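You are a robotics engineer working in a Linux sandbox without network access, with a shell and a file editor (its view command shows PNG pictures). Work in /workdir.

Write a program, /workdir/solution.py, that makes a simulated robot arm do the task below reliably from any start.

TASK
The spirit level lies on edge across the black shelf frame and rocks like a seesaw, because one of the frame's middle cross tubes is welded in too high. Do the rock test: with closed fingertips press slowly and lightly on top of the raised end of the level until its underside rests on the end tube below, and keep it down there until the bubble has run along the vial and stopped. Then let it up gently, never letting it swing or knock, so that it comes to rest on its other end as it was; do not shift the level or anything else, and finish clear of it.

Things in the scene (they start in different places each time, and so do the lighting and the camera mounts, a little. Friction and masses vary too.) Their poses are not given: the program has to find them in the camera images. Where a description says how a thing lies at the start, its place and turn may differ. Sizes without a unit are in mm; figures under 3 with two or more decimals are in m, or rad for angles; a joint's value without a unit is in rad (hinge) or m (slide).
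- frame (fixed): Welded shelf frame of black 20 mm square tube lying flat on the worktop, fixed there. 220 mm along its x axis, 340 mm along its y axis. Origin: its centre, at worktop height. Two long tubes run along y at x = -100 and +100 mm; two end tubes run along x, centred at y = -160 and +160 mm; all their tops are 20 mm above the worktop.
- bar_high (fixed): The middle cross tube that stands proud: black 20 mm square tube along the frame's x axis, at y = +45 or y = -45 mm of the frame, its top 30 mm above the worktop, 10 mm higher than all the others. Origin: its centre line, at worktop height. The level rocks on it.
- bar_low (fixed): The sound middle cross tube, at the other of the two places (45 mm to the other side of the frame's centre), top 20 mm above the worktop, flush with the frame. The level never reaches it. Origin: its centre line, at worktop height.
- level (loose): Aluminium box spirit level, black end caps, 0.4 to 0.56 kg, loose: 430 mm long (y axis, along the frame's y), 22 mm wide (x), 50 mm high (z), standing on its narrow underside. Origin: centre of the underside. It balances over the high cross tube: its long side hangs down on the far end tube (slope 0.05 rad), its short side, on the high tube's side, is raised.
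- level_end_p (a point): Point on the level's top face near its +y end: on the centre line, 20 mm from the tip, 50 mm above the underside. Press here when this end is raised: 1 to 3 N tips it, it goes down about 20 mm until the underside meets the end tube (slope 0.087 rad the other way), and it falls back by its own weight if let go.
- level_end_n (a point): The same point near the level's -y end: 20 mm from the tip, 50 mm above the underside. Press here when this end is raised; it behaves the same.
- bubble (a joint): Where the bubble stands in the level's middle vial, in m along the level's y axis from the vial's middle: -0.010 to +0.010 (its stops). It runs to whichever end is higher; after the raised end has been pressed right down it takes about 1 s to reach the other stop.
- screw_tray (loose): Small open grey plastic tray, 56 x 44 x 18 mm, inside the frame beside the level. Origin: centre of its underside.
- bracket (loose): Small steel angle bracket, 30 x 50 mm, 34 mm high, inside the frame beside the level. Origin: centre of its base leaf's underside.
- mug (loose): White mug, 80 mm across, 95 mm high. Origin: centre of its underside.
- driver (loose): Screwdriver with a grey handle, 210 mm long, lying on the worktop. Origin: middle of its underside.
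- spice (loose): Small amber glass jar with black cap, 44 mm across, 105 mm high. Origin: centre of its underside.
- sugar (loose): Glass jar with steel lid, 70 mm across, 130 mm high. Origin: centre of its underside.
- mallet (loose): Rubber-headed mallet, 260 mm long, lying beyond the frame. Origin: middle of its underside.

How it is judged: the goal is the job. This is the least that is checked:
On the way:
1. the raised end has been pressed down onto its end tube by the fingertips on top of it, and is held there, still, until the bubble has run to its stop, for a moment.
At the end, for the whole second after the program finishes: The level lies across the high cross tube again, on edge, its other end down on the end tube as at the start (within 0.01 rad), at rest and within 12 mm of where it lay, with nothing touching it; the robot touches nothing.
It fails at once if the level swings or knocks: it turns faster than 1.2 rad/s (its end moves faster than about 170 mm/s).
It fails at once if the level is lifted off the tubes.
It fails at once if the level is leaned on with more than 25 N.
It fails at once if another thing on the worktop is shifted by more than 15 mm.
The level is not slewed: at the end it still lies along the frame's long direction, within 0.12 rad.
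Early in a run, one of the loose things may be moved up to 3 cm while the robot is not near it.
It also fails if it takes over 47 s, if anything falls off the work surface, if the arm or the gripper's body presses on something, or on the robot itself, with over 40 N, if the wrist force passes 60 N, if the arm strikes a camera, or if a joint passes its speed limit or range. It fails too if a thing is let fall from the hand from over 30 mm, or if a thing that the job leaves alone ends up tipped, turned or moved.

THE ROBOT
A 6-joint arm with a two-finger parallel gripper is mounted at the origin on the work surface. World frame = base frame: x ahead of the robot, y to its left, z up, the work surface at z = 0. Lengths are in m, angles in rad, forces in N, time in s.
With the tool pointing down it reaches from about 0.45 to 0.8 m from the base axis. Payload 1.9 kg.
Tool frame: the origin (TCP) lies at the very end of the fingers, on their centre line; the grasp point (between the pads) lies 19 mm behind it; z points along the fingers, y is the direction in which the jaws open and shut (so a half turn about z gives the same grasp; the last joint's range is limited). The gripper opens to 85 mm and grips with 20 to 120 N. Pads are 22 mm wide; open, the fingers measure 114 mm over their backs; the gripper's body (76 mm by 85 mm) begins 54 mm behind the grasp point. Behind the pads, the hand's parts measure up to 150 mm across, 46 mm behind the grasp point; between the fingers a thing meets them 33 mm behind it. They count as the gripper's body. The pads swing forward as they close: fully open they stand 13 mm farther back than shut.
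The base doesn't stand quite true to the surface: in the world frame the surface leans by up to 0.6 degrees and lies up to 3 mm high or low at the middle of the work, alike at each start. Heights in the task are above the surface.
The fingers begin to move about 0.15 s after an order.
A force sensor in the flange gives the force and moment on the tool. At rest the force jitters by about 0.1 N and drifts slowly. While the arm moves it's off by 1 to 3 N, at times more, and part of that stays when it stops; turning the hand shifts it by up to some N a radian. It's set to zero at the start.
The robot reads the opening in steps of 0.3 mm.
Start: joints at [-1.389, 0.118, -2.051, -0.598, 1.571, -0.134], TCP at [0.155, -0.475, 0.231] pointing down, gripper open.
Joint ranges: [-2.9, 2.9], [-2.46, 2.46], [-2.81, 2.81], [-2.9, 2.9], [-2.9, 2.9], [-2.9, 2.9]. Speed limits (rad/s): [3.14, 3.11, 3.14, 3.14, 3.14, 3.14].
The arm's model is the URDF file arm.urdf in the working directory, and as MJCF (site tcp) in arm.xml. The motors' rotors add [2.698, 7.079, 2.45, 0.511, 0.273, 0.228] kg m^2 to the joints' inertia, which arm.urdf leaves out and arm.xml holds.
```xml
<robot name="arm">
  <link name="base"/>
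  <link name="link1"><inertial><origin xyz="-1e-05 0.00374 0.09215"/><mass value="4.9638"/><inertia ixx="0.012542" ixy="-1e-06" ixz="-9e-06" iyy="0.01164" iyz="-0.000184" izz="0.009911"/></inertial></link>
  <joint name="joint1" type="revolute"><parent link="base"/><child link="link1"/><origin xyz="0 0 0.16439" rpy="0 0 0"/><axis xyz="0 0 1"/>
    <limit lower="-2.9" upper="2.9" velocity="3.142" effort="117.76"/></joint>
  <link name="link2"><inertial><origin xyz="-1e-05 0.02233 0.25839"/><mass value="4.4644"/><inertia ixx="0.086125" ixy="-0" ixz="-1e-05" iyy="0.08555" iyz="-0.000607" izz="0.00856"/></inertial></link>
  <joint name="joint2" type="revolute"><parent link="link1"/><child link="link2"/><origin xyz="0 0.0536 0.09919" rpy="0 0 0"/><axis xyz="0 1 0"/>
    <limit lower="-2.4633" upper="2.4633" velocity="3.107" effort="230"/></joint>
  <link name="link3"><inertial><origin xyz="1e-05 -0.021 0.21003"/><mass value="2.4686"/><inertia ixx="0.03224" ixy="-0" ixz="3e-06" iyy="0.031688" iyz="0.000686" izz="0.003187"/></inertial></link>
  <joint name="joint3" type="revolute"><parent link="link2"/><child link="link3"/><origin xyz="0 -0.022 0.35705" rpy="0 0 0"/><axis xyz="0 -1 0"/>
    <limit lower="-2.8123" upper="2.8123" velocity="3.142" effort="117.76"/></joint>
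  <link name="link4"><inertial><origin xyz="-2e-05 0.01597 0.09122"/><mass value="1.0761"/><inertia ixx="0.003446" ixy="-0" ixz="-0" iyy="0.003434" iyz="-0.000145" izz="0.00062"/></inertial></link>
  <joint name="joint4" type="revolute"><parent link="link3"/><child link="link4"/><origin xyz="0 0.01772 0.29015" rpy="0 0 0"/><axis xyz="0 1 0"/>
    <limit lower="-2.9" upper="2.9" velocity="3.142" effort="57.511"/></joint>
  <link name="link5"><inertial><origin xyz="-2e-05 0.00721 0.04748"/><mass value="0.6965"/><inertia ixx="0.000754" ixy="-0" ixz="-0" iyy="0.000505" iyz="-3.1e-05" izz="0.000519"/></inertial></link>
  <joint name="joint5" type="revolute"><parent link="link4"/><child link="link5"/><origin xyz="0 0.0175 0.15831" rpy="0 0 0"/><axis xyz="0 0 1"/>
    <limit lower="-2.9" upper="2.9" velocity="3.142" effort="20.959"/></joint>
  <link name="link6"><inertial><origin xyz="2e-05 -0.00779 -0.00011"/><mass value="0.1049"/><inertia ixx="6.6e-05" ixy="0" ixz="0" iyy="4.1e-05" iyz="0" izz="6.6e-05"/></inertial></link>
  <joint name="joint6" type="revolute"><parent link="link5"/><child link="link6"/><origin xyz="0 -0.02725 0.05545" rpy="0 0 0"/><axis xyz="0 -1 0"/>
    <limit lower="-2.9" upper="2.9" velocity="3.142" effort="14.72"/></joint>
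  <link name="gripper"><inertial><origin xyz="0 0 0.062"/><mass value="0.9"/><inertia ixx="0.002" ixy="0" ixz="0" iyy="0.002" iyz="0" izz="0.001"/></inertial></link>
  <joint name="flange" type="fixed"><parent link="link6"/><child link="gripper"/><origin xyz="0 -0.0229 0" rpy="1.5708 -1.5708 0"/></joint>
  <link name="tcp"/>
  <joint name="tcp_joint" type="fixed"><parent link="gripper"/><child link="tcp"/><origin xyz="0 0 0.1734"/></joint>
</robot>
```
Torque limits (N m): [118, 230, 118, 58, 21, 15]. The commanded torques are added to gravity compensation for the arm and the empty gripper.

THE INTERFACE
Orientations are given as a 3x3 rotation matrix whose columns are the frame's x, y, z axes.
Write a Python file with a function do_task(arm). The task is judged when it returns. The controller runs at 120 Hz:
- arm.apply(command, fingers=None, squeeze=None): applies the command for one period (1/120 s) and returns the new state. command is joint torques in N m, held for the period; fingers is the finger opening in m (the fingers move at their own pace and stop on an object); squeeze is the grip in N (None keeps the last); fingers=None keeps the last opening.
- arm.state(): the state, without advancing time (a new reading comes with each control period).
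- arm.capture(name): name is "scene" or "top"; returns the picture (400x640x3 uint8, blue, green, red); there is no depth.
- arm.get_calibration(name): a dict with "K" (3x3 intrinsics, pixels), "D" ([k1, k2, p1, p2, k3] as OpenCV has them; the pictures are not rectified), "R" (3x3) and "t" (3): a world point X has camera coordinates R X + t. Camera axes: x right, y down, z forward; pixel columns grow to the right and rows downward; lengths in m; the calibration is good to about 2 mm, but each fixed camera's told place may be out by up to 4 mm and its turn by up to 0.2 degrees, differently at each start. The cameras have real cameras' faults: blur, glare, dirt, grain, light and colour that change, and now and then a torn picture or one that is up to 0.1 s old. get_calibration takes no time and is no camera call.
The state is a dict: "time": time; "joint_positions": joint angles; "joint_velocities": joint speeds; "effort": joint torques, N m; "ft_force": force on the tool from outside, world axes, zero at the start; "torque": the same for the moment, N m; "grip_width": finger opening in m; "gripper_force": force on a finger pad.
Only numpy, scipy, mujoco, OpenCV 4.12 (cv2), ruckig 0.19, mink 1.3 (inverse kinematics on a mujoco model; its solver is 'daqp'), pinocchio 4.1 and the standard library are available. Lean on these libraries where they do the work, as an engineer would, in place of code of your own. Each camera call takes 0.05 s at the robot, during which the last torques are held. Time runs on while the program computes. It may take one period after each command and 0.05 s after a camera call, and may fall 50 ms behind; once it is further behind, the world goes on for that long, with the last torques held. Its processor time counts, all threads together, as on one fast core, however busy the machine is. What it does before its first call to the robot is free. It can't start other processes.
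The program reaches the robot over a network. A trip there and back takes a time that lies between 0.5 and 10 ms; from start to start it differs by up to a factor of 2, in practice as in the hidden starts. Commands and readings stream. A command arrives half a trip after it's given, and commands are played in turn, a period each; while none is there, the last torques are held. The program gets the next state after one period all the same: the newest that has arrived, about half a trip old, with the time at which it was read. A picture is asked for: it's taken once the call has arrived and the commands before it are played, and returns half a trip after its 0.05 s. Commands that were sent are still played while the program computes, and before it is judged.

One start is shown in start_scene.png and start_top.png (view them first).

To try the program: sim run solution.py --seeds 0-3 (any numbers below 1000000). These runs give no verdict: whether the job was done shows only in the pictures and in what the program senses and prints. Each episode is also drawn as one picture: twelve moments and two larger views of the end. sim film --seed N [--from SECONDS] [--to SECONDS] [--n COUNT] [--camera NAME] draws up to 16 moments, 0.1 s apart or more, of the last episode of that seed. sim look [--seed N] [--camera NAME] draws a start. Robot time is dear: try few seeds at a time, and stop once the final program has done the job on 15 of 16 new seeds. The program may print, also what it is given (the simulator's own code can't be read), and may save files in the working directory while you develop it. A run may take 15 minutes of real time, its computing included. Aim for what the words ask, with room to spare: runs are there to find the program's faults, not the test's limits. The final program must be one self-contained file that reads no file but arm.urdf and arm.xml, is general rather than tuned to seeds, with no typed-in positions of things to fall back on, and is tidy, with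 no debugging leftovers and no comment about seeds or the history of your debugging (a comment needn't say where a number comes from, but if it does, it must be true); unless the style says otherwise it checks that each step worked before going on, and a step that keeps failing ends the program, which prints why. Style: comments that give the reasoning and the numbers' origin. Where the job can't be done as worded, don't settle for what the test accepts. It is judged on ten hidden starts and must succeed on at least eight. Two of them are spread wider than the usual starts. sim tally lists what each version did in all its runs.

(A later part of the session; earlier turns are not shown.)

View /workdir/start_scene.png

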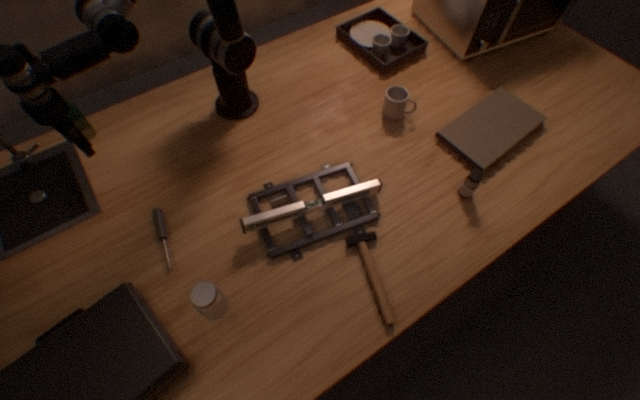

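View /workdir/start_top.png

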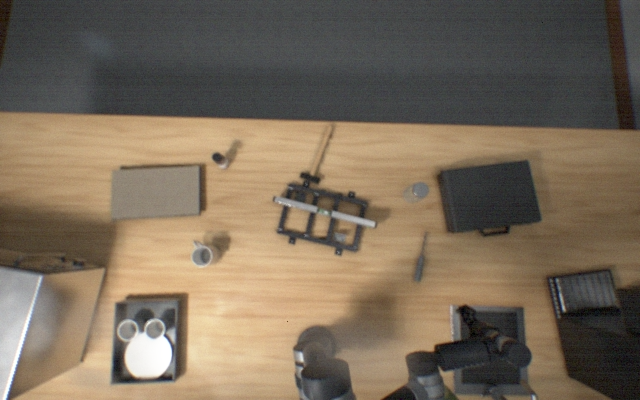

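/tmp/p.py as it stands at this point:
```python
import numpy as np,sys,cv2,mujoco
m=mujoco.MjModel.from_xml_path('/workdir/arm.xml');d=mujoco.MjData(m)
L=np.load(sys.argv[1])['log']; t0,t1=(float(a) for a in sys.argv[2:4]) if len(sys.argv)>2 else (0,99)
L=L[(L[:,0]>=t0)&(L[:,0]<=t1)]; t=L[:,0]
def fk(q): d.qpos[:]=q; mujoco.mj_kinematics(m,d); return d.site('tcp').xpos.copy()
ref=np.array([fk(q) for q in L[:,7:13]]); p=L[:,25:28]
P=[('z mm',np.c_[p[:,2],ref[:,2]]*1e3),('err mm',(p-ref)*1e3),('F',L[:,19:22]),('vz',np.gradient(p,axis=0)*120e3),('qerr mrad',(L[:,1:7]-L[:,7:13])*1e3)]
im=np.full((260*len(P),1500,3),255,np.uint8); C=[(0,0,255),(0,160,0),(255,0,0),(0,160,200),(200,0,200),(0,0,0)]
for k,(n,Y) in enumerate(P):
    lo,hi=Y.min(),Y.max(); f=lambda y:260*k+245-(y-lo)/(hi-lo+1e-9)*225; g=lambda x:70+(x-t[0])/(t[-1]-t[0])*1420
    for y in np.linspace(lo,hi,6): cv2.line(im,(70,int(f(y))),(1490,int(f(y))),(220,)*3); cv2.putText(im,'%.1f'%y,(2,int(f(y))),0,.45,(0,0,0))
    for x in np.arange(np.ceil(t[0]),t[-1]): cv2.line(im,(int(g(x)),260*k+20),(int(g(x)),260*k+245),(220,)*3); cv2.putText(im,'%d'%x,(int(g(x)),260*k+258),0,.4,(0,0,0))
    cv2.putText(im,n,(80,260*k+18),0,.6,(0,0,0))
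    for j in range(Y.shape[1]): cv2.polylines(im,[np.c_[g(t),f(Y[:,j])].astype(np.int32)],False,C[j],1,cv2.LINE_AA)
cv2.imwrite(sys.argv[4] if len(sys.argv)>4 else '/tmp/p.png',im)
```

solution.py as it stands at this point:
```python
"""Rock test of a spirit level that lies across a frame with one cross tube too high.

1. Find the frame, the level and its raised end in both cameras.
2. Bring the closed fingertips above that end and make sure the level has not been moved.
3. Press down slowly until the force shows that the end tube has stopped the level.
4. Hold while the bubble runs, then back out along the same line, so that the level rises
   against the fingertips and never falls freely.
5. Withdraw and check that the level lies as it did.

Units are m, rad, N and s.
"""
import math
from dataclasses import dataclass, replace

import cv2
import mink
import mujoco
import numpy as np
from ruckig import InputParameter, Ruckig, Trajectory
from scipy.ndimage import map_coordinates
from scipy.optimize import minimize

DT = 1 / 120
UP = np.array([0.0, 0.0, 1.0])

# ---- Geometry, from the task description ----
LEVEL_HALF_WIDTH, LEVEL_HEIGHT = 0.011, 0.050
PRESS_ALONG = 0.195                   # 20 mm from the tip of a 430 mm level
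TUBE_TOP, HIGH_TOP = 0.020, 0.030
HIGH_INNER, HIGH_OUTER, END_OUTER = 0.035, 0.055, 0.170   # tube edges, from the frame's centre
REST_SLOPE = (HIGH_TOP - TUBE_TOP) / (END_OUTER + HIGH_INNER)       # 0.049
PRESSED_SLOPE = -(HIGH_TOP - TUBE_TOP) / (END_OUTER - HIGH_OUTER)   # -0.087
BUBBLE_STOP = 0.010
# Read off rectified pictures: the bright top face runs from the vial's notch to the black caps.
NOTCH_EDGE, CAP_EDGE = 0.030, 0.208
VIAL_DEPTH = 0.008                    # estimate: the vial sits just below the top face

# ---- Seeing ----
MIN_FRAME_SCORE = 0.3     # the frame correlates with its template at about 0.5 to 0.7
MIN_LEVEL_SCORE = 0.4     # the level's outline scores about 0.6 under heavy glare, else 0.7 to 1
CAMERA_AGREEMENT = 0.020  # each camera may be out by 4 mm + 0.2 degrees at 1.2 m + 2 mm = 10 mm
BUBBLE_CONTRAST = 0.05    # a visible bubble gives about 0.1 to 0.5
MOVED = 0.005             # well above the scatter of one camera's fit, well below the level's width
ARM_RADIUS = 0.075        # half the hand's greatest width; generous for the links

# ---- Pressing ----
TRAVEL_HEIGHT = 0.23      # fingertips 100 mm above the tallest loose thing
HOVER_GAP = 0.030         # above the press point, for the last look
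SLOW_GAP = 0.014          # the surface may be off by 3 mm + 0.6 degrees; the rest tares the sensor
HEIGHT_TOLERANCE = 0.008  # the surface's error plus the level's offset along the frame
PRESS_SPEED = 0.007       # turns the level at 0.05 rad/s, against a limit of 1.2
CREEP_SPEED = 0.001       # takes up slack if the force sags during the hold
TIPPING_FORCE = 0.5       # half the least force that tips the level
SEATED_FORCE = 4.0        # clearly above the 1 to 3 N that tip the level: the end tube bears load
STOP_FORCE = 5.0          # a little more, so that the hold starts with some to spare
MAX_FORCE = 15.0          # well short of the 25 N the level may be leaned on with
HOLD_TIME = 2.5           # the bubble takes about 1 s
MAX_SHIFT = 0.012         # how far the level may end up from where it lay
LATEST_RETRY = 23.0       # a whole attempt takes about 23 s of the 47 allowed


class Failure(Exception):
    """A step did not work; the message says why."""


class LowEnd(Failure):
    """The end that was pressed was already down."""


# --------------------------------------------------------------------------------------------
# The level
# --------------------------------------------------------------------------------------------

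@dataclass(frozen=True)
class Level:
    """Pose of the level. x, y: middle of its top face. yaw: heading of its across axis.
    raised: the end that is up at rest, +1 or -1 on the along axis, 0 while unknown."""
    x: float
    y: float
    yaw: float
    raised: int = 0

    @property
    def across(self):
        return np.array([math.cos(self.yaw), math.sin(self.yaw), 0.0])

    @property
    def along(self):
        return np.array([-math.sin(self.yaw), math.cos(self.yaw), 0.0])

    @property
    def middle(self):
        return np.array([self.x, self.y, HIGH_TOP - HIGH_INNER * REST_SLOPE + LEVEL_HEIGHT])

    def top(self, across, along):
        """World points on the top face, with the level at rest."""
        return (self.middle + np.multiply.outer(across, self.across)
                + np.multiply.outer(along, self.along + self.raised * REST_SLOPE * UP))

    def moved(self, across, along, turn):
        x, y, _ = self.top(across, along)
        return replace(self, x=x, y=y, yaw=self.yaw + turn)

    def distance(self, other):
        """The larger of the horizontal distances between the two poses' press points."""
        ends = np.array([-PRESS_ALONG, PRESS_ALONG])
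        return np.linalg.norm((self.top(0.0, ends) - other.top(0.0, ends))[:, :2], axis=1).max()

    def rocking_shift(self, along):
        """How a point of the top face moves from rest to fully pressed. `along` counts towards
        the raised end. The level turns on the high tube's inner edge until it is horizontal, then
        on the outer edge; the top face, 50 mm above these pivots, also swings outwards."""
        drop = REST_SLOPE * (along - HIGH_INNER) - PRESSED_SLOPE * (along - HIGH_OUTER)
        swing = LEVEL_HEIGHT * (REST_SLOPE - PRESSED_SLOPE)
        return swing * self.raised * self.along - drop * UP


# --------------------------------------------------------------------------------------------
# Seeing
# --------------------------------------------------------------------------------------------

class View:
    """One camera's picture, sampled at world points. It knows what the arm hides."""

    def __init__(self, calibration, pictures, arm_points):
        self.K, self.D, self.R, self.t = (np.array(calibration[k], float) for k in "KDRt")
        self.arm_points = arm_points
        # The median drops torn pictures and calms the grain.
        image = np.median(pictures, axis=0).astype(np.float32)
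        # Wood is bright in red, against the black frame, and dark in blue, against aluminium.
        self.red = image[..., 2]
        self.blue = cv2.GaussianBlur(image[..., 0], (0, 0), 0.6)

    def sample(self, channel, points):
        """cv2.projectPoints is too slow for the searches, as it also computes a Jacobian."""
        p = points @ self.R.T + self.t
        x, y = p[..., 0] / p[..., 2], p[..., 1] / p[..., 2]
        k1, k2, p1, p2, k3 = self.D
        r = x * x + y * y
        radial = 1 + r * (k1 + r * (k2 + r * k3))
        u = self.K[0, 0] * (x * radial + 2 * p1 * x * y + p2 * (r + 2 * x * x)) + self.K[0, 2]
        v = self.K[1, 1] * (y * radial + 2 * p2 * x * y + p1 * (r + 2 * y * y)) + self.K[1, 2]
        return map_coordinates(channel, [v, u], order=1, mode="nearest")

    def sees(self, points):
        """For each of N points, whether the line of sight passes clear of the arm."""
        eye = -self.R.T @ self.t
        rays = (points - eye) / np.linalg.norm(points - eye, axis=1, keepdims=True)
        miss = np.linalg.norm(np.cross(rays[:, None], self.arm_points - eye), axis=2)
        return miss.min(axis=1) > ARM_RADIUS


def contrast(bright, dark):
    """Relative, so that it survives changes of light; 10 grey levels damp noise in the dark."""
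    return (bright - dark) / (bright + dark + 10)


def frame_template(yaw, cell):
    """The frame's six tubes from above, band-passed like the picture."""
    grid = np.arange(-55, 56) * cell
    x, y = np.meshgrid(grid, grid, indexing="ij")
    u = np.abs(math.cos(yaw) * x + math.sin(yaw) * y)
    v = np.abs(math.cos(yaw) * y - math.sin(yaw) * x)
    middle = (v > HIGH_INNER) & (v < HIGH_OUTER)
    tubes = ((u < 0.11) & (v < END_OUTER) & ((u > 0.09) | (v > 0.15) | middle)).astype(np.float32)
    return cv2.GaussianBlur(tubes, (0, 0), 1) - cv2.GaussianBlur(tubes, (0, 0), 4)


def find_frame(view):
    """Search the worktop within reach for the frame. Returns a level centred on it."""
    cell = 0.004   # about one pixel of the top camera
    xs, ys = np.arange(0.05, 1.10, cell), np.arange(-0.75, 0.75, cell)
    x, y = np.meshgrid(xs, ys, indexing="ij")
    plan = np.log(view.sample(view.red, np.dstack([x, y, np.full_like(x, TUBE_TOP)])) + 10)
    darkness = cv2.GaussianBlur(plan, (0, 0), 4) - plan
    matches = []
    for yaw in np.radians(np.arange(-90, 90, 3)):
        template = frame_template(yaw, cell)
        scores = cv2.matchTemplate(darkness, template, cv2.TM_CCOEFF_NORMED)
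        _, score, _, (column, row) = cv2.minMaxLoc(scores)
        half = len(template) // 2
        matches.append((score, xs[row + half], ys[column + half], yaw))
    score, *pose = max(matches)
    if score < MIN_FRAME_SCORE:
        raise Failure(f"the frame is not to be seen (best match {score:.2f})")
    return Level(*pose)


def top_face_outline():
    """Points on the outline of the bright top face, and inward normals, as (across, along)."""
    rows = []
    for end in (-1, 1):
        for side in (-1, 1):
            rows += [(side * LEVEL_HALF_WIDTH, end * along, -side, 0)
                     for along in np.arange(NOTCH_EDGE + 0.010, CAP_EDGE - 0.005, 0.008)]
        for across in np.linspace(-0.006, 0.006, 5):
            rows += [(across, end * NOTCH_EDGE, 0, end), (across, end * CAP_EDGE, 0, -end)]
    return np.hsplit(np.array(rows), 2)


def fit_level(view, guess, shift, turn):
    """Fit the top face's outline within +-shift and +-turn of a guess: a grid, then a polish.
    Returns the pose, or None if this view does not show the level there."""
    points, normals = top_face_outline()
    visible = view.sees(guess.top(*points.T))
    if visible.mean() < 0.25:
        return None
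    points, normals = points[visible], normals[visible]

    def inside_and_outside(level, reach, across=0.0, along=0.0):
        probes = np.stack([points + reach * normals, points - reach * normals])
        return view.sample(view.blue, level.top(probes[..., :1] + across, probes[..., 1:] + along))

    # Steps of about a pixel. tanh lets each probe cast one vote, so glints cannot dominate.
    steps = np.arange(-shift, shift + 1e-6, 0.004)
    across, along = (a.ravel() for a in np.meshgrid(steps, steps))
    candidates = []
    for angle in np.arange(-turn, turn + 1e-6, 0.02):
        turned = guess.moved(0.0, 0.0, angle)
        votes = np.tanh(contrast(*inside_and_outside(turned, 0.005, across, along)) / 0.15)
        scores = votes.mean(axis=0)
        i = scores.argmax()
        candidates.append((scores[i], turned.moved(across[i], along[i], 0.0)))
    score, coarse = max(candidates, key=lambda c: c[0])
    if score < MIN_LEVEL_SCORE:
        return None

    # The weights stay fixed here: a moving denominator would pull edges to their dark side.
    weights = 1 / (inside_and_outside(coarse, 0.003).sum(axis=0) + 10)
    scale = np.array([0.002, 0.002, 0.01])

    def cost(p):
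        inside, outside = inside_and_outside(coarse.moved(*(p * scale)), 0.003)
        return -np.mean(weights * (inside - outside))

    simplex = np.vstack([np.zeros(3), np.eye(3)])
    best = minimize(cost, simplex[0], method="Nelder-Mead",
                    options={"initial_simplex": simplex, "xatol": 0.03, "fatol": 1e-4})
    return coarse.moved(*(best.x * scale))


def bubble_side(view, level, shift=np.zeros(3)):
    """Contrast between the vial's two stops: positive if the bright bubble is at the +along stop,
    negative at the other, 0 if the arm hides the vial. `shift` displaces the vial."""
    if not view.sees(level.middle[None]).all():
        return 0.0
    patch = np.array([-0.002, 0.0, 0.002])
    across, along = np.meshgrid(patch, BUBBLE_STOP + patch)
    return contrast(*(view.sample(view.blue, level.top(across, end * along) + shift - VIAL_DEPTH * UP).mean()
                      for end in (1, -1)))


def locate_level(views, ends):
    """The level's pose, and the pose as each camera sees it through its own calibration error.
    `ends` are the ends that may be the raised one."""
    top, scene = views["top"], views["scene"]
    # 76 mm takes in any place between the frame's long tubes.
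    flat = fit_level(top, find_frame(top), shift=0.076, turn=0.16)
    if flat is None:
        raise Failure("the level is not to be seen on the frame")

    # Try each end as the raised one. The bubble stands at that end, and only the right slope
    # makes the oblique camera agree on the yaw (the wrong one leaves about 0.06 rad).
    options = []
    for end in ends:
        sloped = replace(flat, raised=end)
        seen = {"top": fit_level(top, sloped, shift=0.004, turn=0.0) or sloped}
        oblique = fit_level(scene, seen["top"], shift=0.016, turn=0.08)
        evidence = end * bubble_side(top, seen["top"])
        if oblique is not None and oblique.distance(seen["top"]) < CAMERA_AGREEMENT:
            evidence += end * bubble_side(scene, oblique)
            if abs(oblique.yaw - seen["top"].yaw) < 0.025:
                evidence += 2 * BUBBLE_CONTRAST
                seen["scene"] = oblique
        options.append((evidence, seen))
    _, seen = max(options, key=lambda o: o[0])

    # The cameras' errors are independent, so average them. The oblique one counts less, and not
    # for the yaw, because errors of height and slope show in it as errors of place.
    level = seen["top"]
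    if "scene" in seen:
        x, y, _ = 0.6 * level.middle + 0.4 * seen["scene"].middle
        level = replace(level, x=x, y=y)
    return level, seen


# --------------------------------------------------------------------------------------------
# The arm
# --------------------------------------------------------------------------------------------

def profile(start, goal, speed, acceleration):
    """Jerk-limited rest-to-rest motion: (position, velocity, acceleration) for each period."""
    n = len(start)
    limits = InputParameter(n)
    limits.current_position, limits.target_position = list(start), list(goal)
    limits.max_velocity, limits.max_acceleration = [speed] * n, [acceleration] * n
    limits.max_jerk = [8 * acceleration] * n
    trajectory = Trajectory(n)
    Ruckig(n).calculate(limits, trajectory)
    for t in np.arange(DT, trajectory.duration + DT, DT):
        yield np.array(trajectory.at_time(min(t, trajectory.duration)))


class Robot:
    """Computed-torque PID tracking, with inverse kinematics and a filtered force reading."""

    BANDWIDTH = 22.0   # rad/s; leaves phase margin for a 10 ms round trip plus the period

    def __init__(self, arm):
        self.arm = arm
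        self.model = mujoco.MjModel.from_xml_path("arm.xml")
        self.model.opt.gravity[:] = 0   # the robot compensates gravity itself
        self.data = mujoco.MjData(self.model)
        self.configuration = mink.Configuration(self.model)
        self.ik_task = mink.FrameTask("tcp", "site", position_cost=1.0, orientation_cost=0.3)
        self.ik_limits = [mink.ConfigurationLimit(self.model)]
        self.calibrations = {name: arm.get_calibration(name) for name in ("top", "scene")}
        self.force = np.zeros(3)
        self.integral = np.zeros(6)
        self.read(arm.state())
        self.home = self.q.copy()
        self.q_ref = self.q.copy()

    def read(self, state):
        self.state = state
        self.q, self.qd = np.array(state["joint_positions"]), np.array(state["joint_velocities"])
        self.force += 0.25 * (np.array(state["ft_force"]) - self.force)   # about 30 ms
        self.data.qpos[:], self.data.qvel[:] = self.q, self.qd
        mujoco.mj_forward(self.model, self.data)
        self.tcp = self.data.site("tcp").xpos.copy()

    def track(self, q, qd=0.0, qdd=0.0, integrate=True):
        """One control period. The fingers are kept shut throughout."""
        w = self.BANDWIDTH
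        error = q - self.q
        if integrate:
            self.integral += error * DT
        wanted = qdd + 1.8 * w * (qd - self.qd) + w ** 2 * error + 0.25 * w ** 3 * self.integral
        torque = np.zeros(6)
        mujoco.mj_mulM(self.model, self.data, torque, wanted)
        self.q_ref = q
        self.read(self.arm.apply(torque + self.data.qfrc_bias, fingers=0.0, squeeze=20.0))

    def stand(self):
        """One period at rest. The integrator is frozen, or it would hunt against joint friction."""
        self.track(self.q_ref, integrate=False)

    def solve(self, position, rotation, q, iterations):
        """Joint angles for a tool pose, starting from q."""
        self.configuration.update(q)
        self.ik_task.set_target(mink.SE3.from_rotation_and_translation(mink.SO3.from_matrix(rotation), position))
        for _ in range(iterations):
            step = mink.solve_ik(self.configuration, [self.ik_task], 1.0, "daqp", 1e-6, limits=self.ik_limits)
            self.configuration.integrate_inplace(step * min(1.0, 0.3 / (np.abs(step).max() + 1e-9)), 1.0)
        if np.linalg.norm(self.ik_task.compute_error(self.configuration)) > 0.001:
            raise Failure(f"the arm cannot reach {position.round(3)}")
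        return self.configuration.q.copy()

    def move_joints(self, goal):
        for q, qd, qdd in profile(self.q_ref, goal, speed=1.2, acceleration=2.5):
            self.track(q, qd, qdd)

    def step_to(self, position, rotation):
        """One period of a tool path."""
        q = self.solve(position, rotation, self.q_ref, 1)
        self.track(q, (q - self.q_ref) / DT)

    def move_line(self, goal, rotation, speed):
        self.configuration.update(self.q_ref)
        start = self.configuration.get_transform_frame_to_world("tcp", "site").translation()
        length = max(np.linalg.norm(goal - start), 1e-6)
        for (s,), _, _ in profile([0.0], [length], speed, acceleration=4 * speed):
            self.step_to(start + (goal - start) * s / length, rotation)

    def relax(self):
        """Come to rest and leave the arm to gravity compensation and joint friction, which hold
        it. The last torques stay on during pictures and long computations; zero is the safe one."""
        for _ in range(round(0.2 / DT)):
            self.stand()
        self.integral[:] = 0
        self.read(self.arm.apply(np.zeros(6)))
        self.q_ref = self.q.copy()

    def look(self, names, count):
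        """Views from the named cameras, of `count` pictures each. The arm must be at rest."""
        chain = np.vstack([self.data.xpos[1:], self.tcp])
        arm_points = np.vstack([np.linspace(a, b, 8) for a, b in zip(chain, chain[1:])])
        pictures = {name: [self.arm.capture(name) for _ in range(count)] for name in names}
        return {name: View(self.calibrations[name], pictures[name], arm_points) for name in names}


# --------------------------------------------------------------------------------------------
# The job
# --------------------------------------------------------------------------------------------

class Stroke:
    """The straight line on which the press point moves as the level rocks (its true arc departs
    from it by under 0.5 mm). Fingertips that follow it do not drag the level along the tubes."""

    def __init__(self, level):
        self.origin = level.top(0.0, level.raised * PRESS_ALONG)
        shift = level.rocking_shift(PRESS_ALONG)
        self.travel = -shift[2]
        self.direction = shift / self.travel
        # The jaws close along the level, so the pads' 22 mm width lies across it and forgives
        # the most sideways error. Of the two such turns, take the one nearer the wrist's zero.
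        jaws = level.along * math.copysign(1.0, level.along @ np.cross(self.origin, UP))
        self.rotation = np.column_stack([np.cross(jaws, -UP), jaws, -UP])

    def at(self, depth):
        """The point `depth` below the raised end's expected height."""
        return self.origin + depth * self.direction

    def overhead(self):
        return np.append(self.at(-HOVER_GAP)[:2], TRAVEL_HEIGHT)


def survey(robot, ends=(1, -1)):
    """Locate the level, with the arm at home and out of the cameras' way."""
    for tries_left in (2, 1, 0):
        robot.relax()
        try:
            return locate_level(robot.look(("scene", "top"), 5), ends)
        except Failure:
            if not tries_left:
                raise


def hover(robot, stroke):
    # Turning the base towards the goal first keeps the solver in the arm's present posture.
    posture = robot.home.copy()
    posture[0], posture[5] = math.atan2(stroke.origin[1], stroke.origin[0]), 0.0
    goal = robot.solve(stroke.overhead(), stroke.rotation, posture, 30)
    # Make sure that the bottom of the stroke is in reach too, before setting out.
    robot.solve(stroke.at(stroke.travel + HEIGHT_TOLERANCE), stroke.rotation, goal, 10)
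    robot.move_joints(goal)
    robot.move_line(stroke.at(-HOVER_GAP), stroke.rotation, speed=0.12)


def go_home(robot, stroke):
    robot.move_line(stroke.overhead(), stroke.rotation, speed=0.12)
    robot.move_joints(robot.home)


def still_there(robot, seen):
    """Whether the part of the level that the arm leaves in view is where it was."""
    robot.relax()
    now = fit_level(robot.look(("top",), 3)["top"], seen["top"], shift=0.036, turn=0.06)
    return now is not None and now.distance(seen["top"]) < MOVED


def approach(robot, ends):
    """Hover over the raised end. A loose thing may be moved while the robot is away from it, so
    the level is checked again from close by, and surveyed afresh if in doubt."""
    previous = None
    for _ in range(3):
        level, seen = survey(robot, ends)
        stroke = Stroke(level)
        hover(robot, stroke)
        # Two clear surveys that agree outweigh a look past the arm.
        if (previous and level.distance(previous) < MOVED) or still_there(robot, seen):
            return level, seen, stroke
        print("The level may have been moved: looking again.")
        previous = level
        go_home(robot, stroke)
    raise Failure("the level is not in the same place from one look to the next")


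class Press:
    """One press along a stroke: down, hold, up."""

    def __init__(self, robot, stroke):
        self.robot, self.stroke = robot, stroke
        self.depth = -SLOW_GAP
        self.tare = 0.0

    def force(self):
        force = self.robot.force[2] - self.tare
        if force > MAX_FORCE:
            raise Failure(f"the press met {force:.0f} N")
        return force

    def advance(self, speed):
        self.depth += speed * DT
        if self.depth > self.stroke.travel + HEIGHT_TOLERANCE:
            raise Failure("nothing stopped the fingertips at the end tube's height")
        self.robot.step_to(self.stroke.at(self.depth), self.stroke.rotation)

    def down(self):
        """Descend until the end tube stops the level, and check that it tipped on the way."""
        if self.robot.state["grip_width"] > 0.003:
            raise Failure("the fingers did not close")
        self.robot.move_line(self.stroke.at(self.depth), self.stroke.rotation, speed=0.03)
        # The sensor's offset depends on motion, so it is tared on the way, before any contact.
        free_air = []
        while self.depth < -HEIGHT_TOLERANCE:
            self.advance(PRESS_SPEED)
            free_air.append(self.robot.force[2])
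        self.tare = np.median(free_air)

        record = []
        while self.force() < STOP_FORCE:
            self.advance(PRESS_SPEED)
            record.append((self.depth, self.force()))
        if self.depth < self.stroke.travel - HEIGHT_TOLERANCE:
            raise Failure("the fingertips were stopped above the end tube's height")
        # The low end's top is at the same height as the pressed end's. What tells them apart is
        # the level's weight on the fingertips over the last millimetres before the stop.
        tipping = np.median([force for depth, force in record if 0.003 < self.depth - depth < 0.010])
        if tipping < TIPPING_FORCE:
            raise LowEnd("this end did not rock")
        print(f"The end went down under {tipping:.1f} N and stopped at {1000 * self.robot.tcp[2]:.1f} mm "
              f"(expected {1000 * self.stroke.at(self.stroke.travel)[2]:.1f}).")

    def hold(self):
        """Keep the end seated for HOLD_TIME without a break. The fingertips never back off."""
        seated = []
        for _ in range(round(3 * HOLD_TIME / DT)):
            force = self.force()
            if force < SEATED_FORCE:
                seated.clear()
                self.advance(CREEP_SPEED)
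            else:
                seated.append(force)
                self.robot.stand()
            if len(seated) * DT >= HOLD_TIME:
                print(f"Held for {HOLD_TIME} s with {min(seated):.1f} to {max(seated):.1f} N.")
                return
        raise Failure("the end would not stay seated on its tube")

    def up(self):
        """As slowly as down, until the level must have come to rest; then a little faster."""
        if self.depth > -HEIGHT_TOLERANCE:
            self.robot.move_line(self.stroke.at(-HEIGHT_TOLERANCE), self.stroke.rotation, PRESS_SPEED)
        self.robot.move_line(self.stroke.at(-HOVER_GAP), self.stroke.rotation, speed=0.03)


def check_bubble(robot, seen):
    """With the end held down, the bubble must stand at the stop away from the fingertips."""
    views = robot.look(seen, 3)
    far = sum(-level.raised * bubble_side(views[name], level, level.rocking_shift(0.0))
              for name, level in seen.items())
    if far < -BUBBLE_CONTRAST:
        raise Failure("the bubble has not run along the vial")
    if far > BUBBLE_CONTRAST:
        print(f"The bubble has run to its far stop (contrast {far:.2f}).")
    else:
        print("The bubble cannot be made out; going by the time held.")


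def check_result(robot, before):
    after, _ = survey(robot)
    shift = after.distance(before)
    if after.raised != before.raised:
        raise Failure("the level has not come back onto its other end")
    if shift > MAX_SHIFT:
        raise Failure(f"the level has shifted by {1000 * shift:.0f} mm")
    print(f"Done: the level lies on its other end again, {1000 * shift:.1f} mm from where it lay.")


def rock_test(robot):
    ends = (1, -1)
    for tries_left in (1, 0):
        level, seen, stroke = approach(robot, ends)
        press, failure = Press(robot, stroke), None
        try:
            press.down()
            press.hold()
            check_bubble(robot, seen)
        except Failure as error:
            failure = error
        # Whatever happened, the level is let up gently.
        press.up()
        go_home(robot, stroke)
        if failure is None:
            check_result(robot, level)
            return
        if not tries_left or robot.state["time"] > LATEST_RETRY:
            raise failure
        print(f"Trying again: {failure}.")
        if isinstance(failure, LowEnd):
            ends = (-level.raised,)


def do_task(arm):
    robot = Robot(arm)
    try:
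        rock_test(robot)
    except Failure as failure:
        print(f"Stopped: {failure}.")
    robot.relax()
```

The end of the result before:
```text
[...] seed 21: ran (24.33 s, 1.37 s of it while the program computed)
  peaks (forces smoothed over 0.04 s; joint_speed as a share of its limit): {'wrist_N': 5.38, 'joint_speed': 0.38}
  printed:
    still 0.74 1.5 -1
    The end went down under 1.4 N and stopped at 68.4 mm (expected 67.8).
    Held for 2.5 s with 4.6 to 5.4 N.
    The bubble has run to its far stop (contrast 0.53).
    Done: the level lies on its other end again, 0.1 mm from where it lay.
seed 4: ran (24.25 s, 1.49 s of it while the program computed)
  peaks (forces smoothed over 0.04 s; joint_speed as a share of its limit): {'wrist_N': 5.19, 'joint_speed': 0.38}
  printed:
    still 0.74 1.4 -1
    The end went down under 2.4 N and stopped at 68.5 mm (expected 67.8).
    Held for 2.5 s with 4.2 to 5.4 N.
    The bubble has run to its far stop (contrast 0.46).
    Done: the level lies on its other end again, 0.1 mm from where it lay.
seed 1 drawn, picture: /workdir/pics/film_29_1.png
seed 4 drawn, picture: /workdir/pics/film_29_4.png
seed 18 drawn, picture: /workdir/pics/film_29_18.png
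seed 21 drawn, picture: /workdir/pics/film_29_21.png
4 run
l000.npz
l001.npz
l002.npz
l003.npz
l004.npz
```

```bash
cd /workdir; python /tmp/p.py logs/l004.npz 4 20; sim film --seed 4 --from 6 --to 20 --n 8 --camera scene
```

View /tmp/p.png

View /workdir/pics/film_29_4.png

```text
picture: /workdir/pics/part_0_4.png
```

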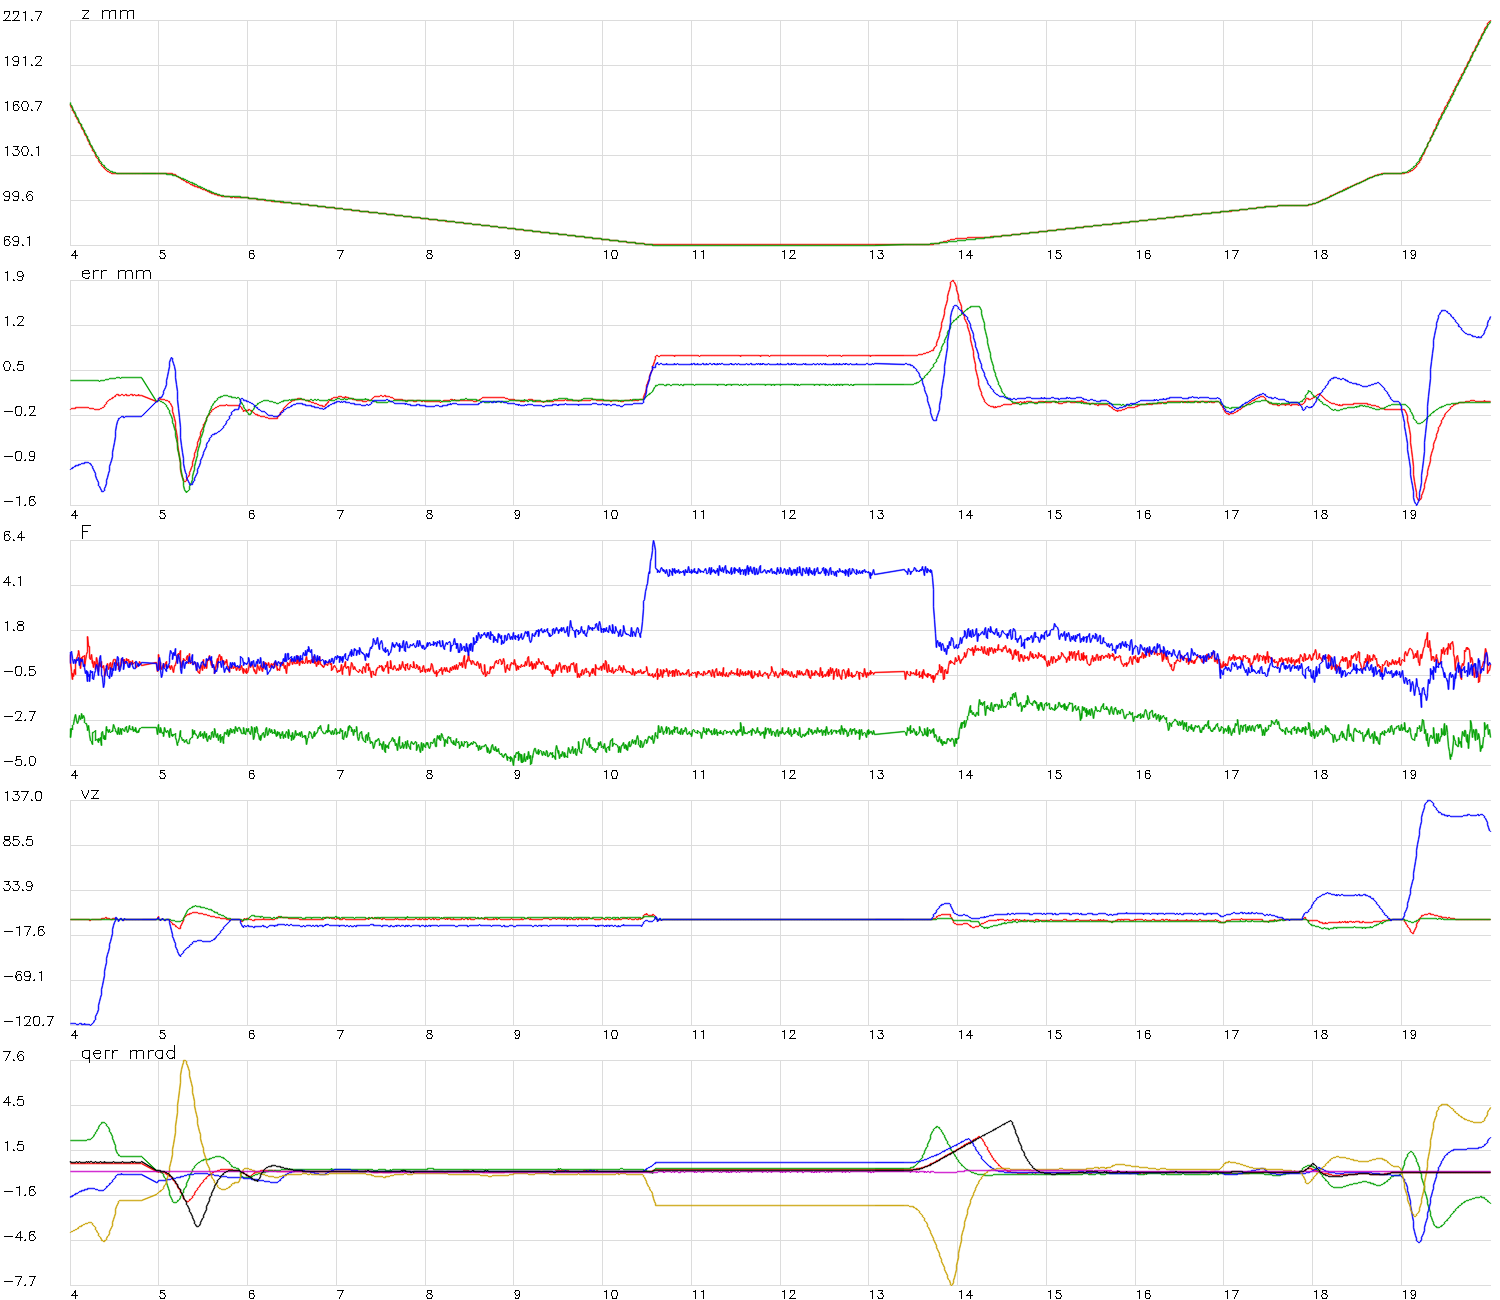

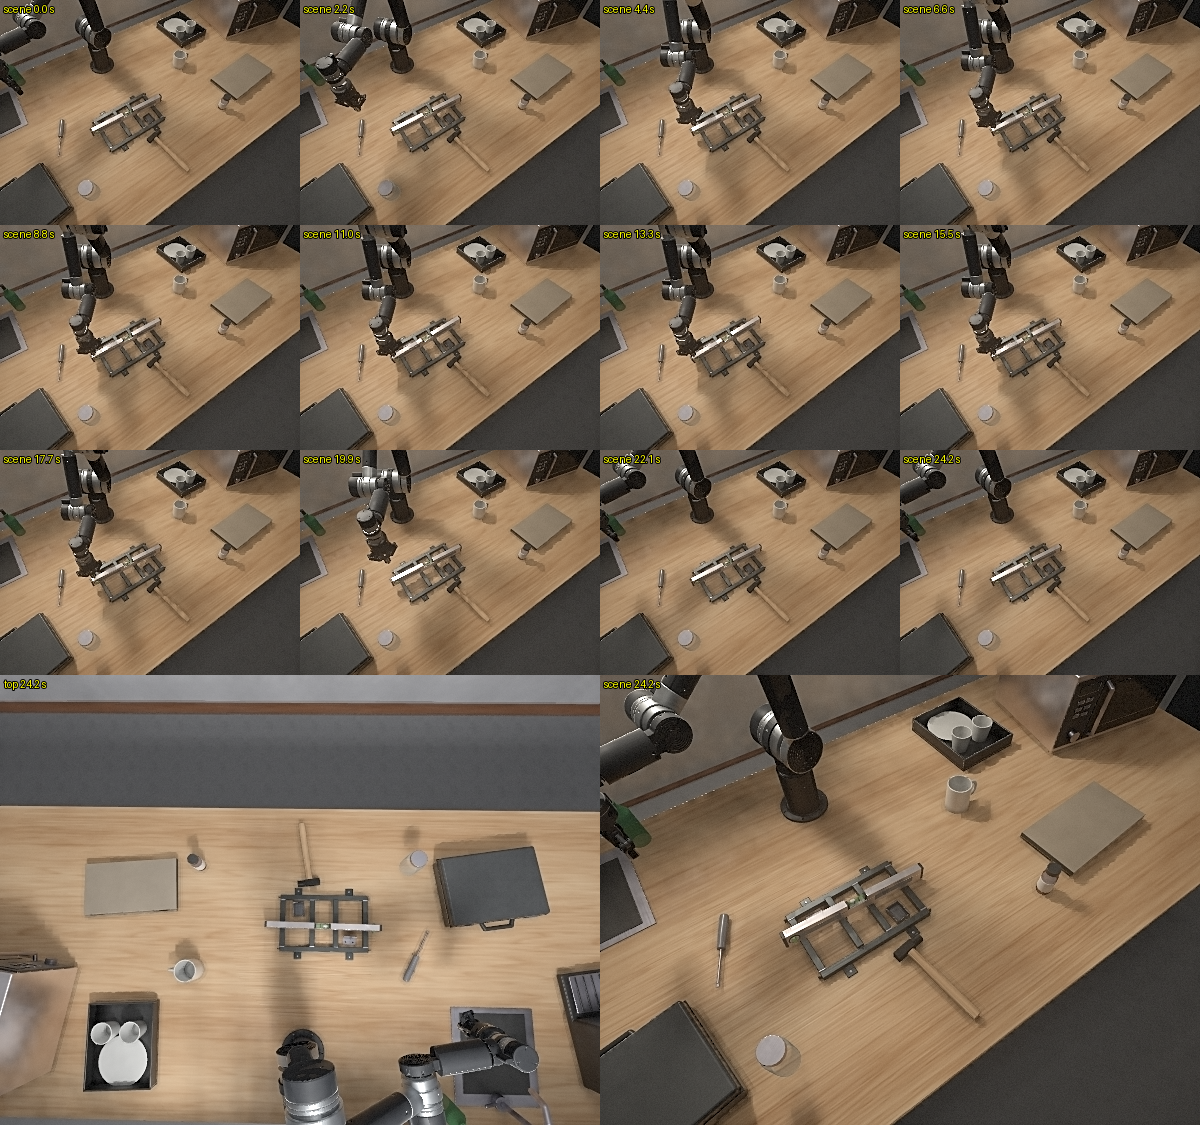

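```bash
cd /workdir; python - <<'E'
s=open('solution.py').read()
def rep(a,b):
    global s
    assert s.count(a)==1,a
    s=s.replace(a,b)
rep('''        self.tare = 0.0
''','''        self.tare = 0.0
        self.friction = np.zeros(6)
''')
rep('''        self.tare = np.median(free_air)
''','''        self.tare = np.median(free_air)
        self.friction = self.robot.integral.copy()   # in free air the integrator holds nothing else
''')
rep('''        if self.depth > -HEIGHT_TOLERANCE:
''','''        if self.depth > -HEIGHT_TOLERANCE:
            # Joint friction changes sign with the motion. Unless the integrator is told, the joints
            # break away one by one and the fingertips drag the level's top sideways.
            self.robot.integral -= 2 * self.friction
''')
open('solution.py','w').write(s)
E
cat solution.py tail.py > dev.py; sim run dev.py --seeds 4;  python /tmp/p.py logs/l005.npz 5.8 18
cat > fault.py <<'E'

_loc=locate_level; _n=[0]
def locate_level(views,ends):
    _n[0]+=1
    if _n[0]==1:
        L,s=_loc(views,ends)
        if MODE=='end': return _loc(views,(-L.raised,))
        return L.moved(.015,.01,0), {k:v.moved(.015,.01,0) for k,v in s.items()}
    return _loc(views,ends)
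E
(cat dev.py fault.py; echo "MODE='end'") > f1.py; (cat dev.py fault.py; echo "MODE='mv'") > f2.py; sim run f1.py --seeds 10;  sim run f2.py --seeds 11
```

View /tmp/p.png

View /workdir/pics/part_0_4.png

```text
seed 4: ran (23.96 s, 1.2 s of it while the program computed)
  peaks (forces smoothed over 0.04 s; joint_speed as a share of its limit): {'wrist_N': 5.14, 'joint_speed': 0.38}
  printed:
    still 0.74 1.4 -1
    The end went down under 2.2 N and stopped at 68.5 mm (expected 67.8).
    Held for 2.5 s with 4.1 to 5.4 N.
    The bubble has run to its far stop (contrast 0.46).
    Done: the level lies on its other end again, 0.3 mm from where it lay.
seed 4 drawn, picture: /workdir/pics/film_30_4.png
1 run
seed 10: ran (46.63 s, 3.13 s of it while the program computed)
  peaks (forces smoothed over 0.04 s; joint_speed as a share of its limit): {'wrist_N': 5.25, 'joint_speed': 0.38}
  printed:
    still 0.74 2.4 -1
    Trying again: this end did not rock.
    still 0.73 1.0 1
    The end went down under 2.8 N and stopped at 70.6 mm (expected 67.8).
    Held for 2.5 s with 4.0 to 5.2 N.
    The bubble has run to its far stop (contrast 0.38).
    Done: the level lies on its other end again, 0.6 mm from where it lay.
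seed 10 drawn, picture: /workdir/pics/film_31_10.png
1 run
seed 11: ran (32.6 s, 2.05 s of it while the program computed)
  peaks (forces smoothed over 0.04 s; joint_speed as a share of its limit): {'wrist_N': 6.2, 'joint_speed': 0.38}
  printed:
    still 0.73 17.4 1
    The level may have been moved: looking again.
    still 0.73 1.4 1
    The end went down under 2.5 N and stopped at 72.2 mm (expected 67.8).
    Held for 2.5 s with 5.2 to 5.8 N.
    The bubble has run to its far stop (contrast 0.43).
    Done: the level lies on its other end again, 0.6 mm from where it lay.
seed 11 drawn, picture: /workdir/pics/film_32_11.png
1 run
```

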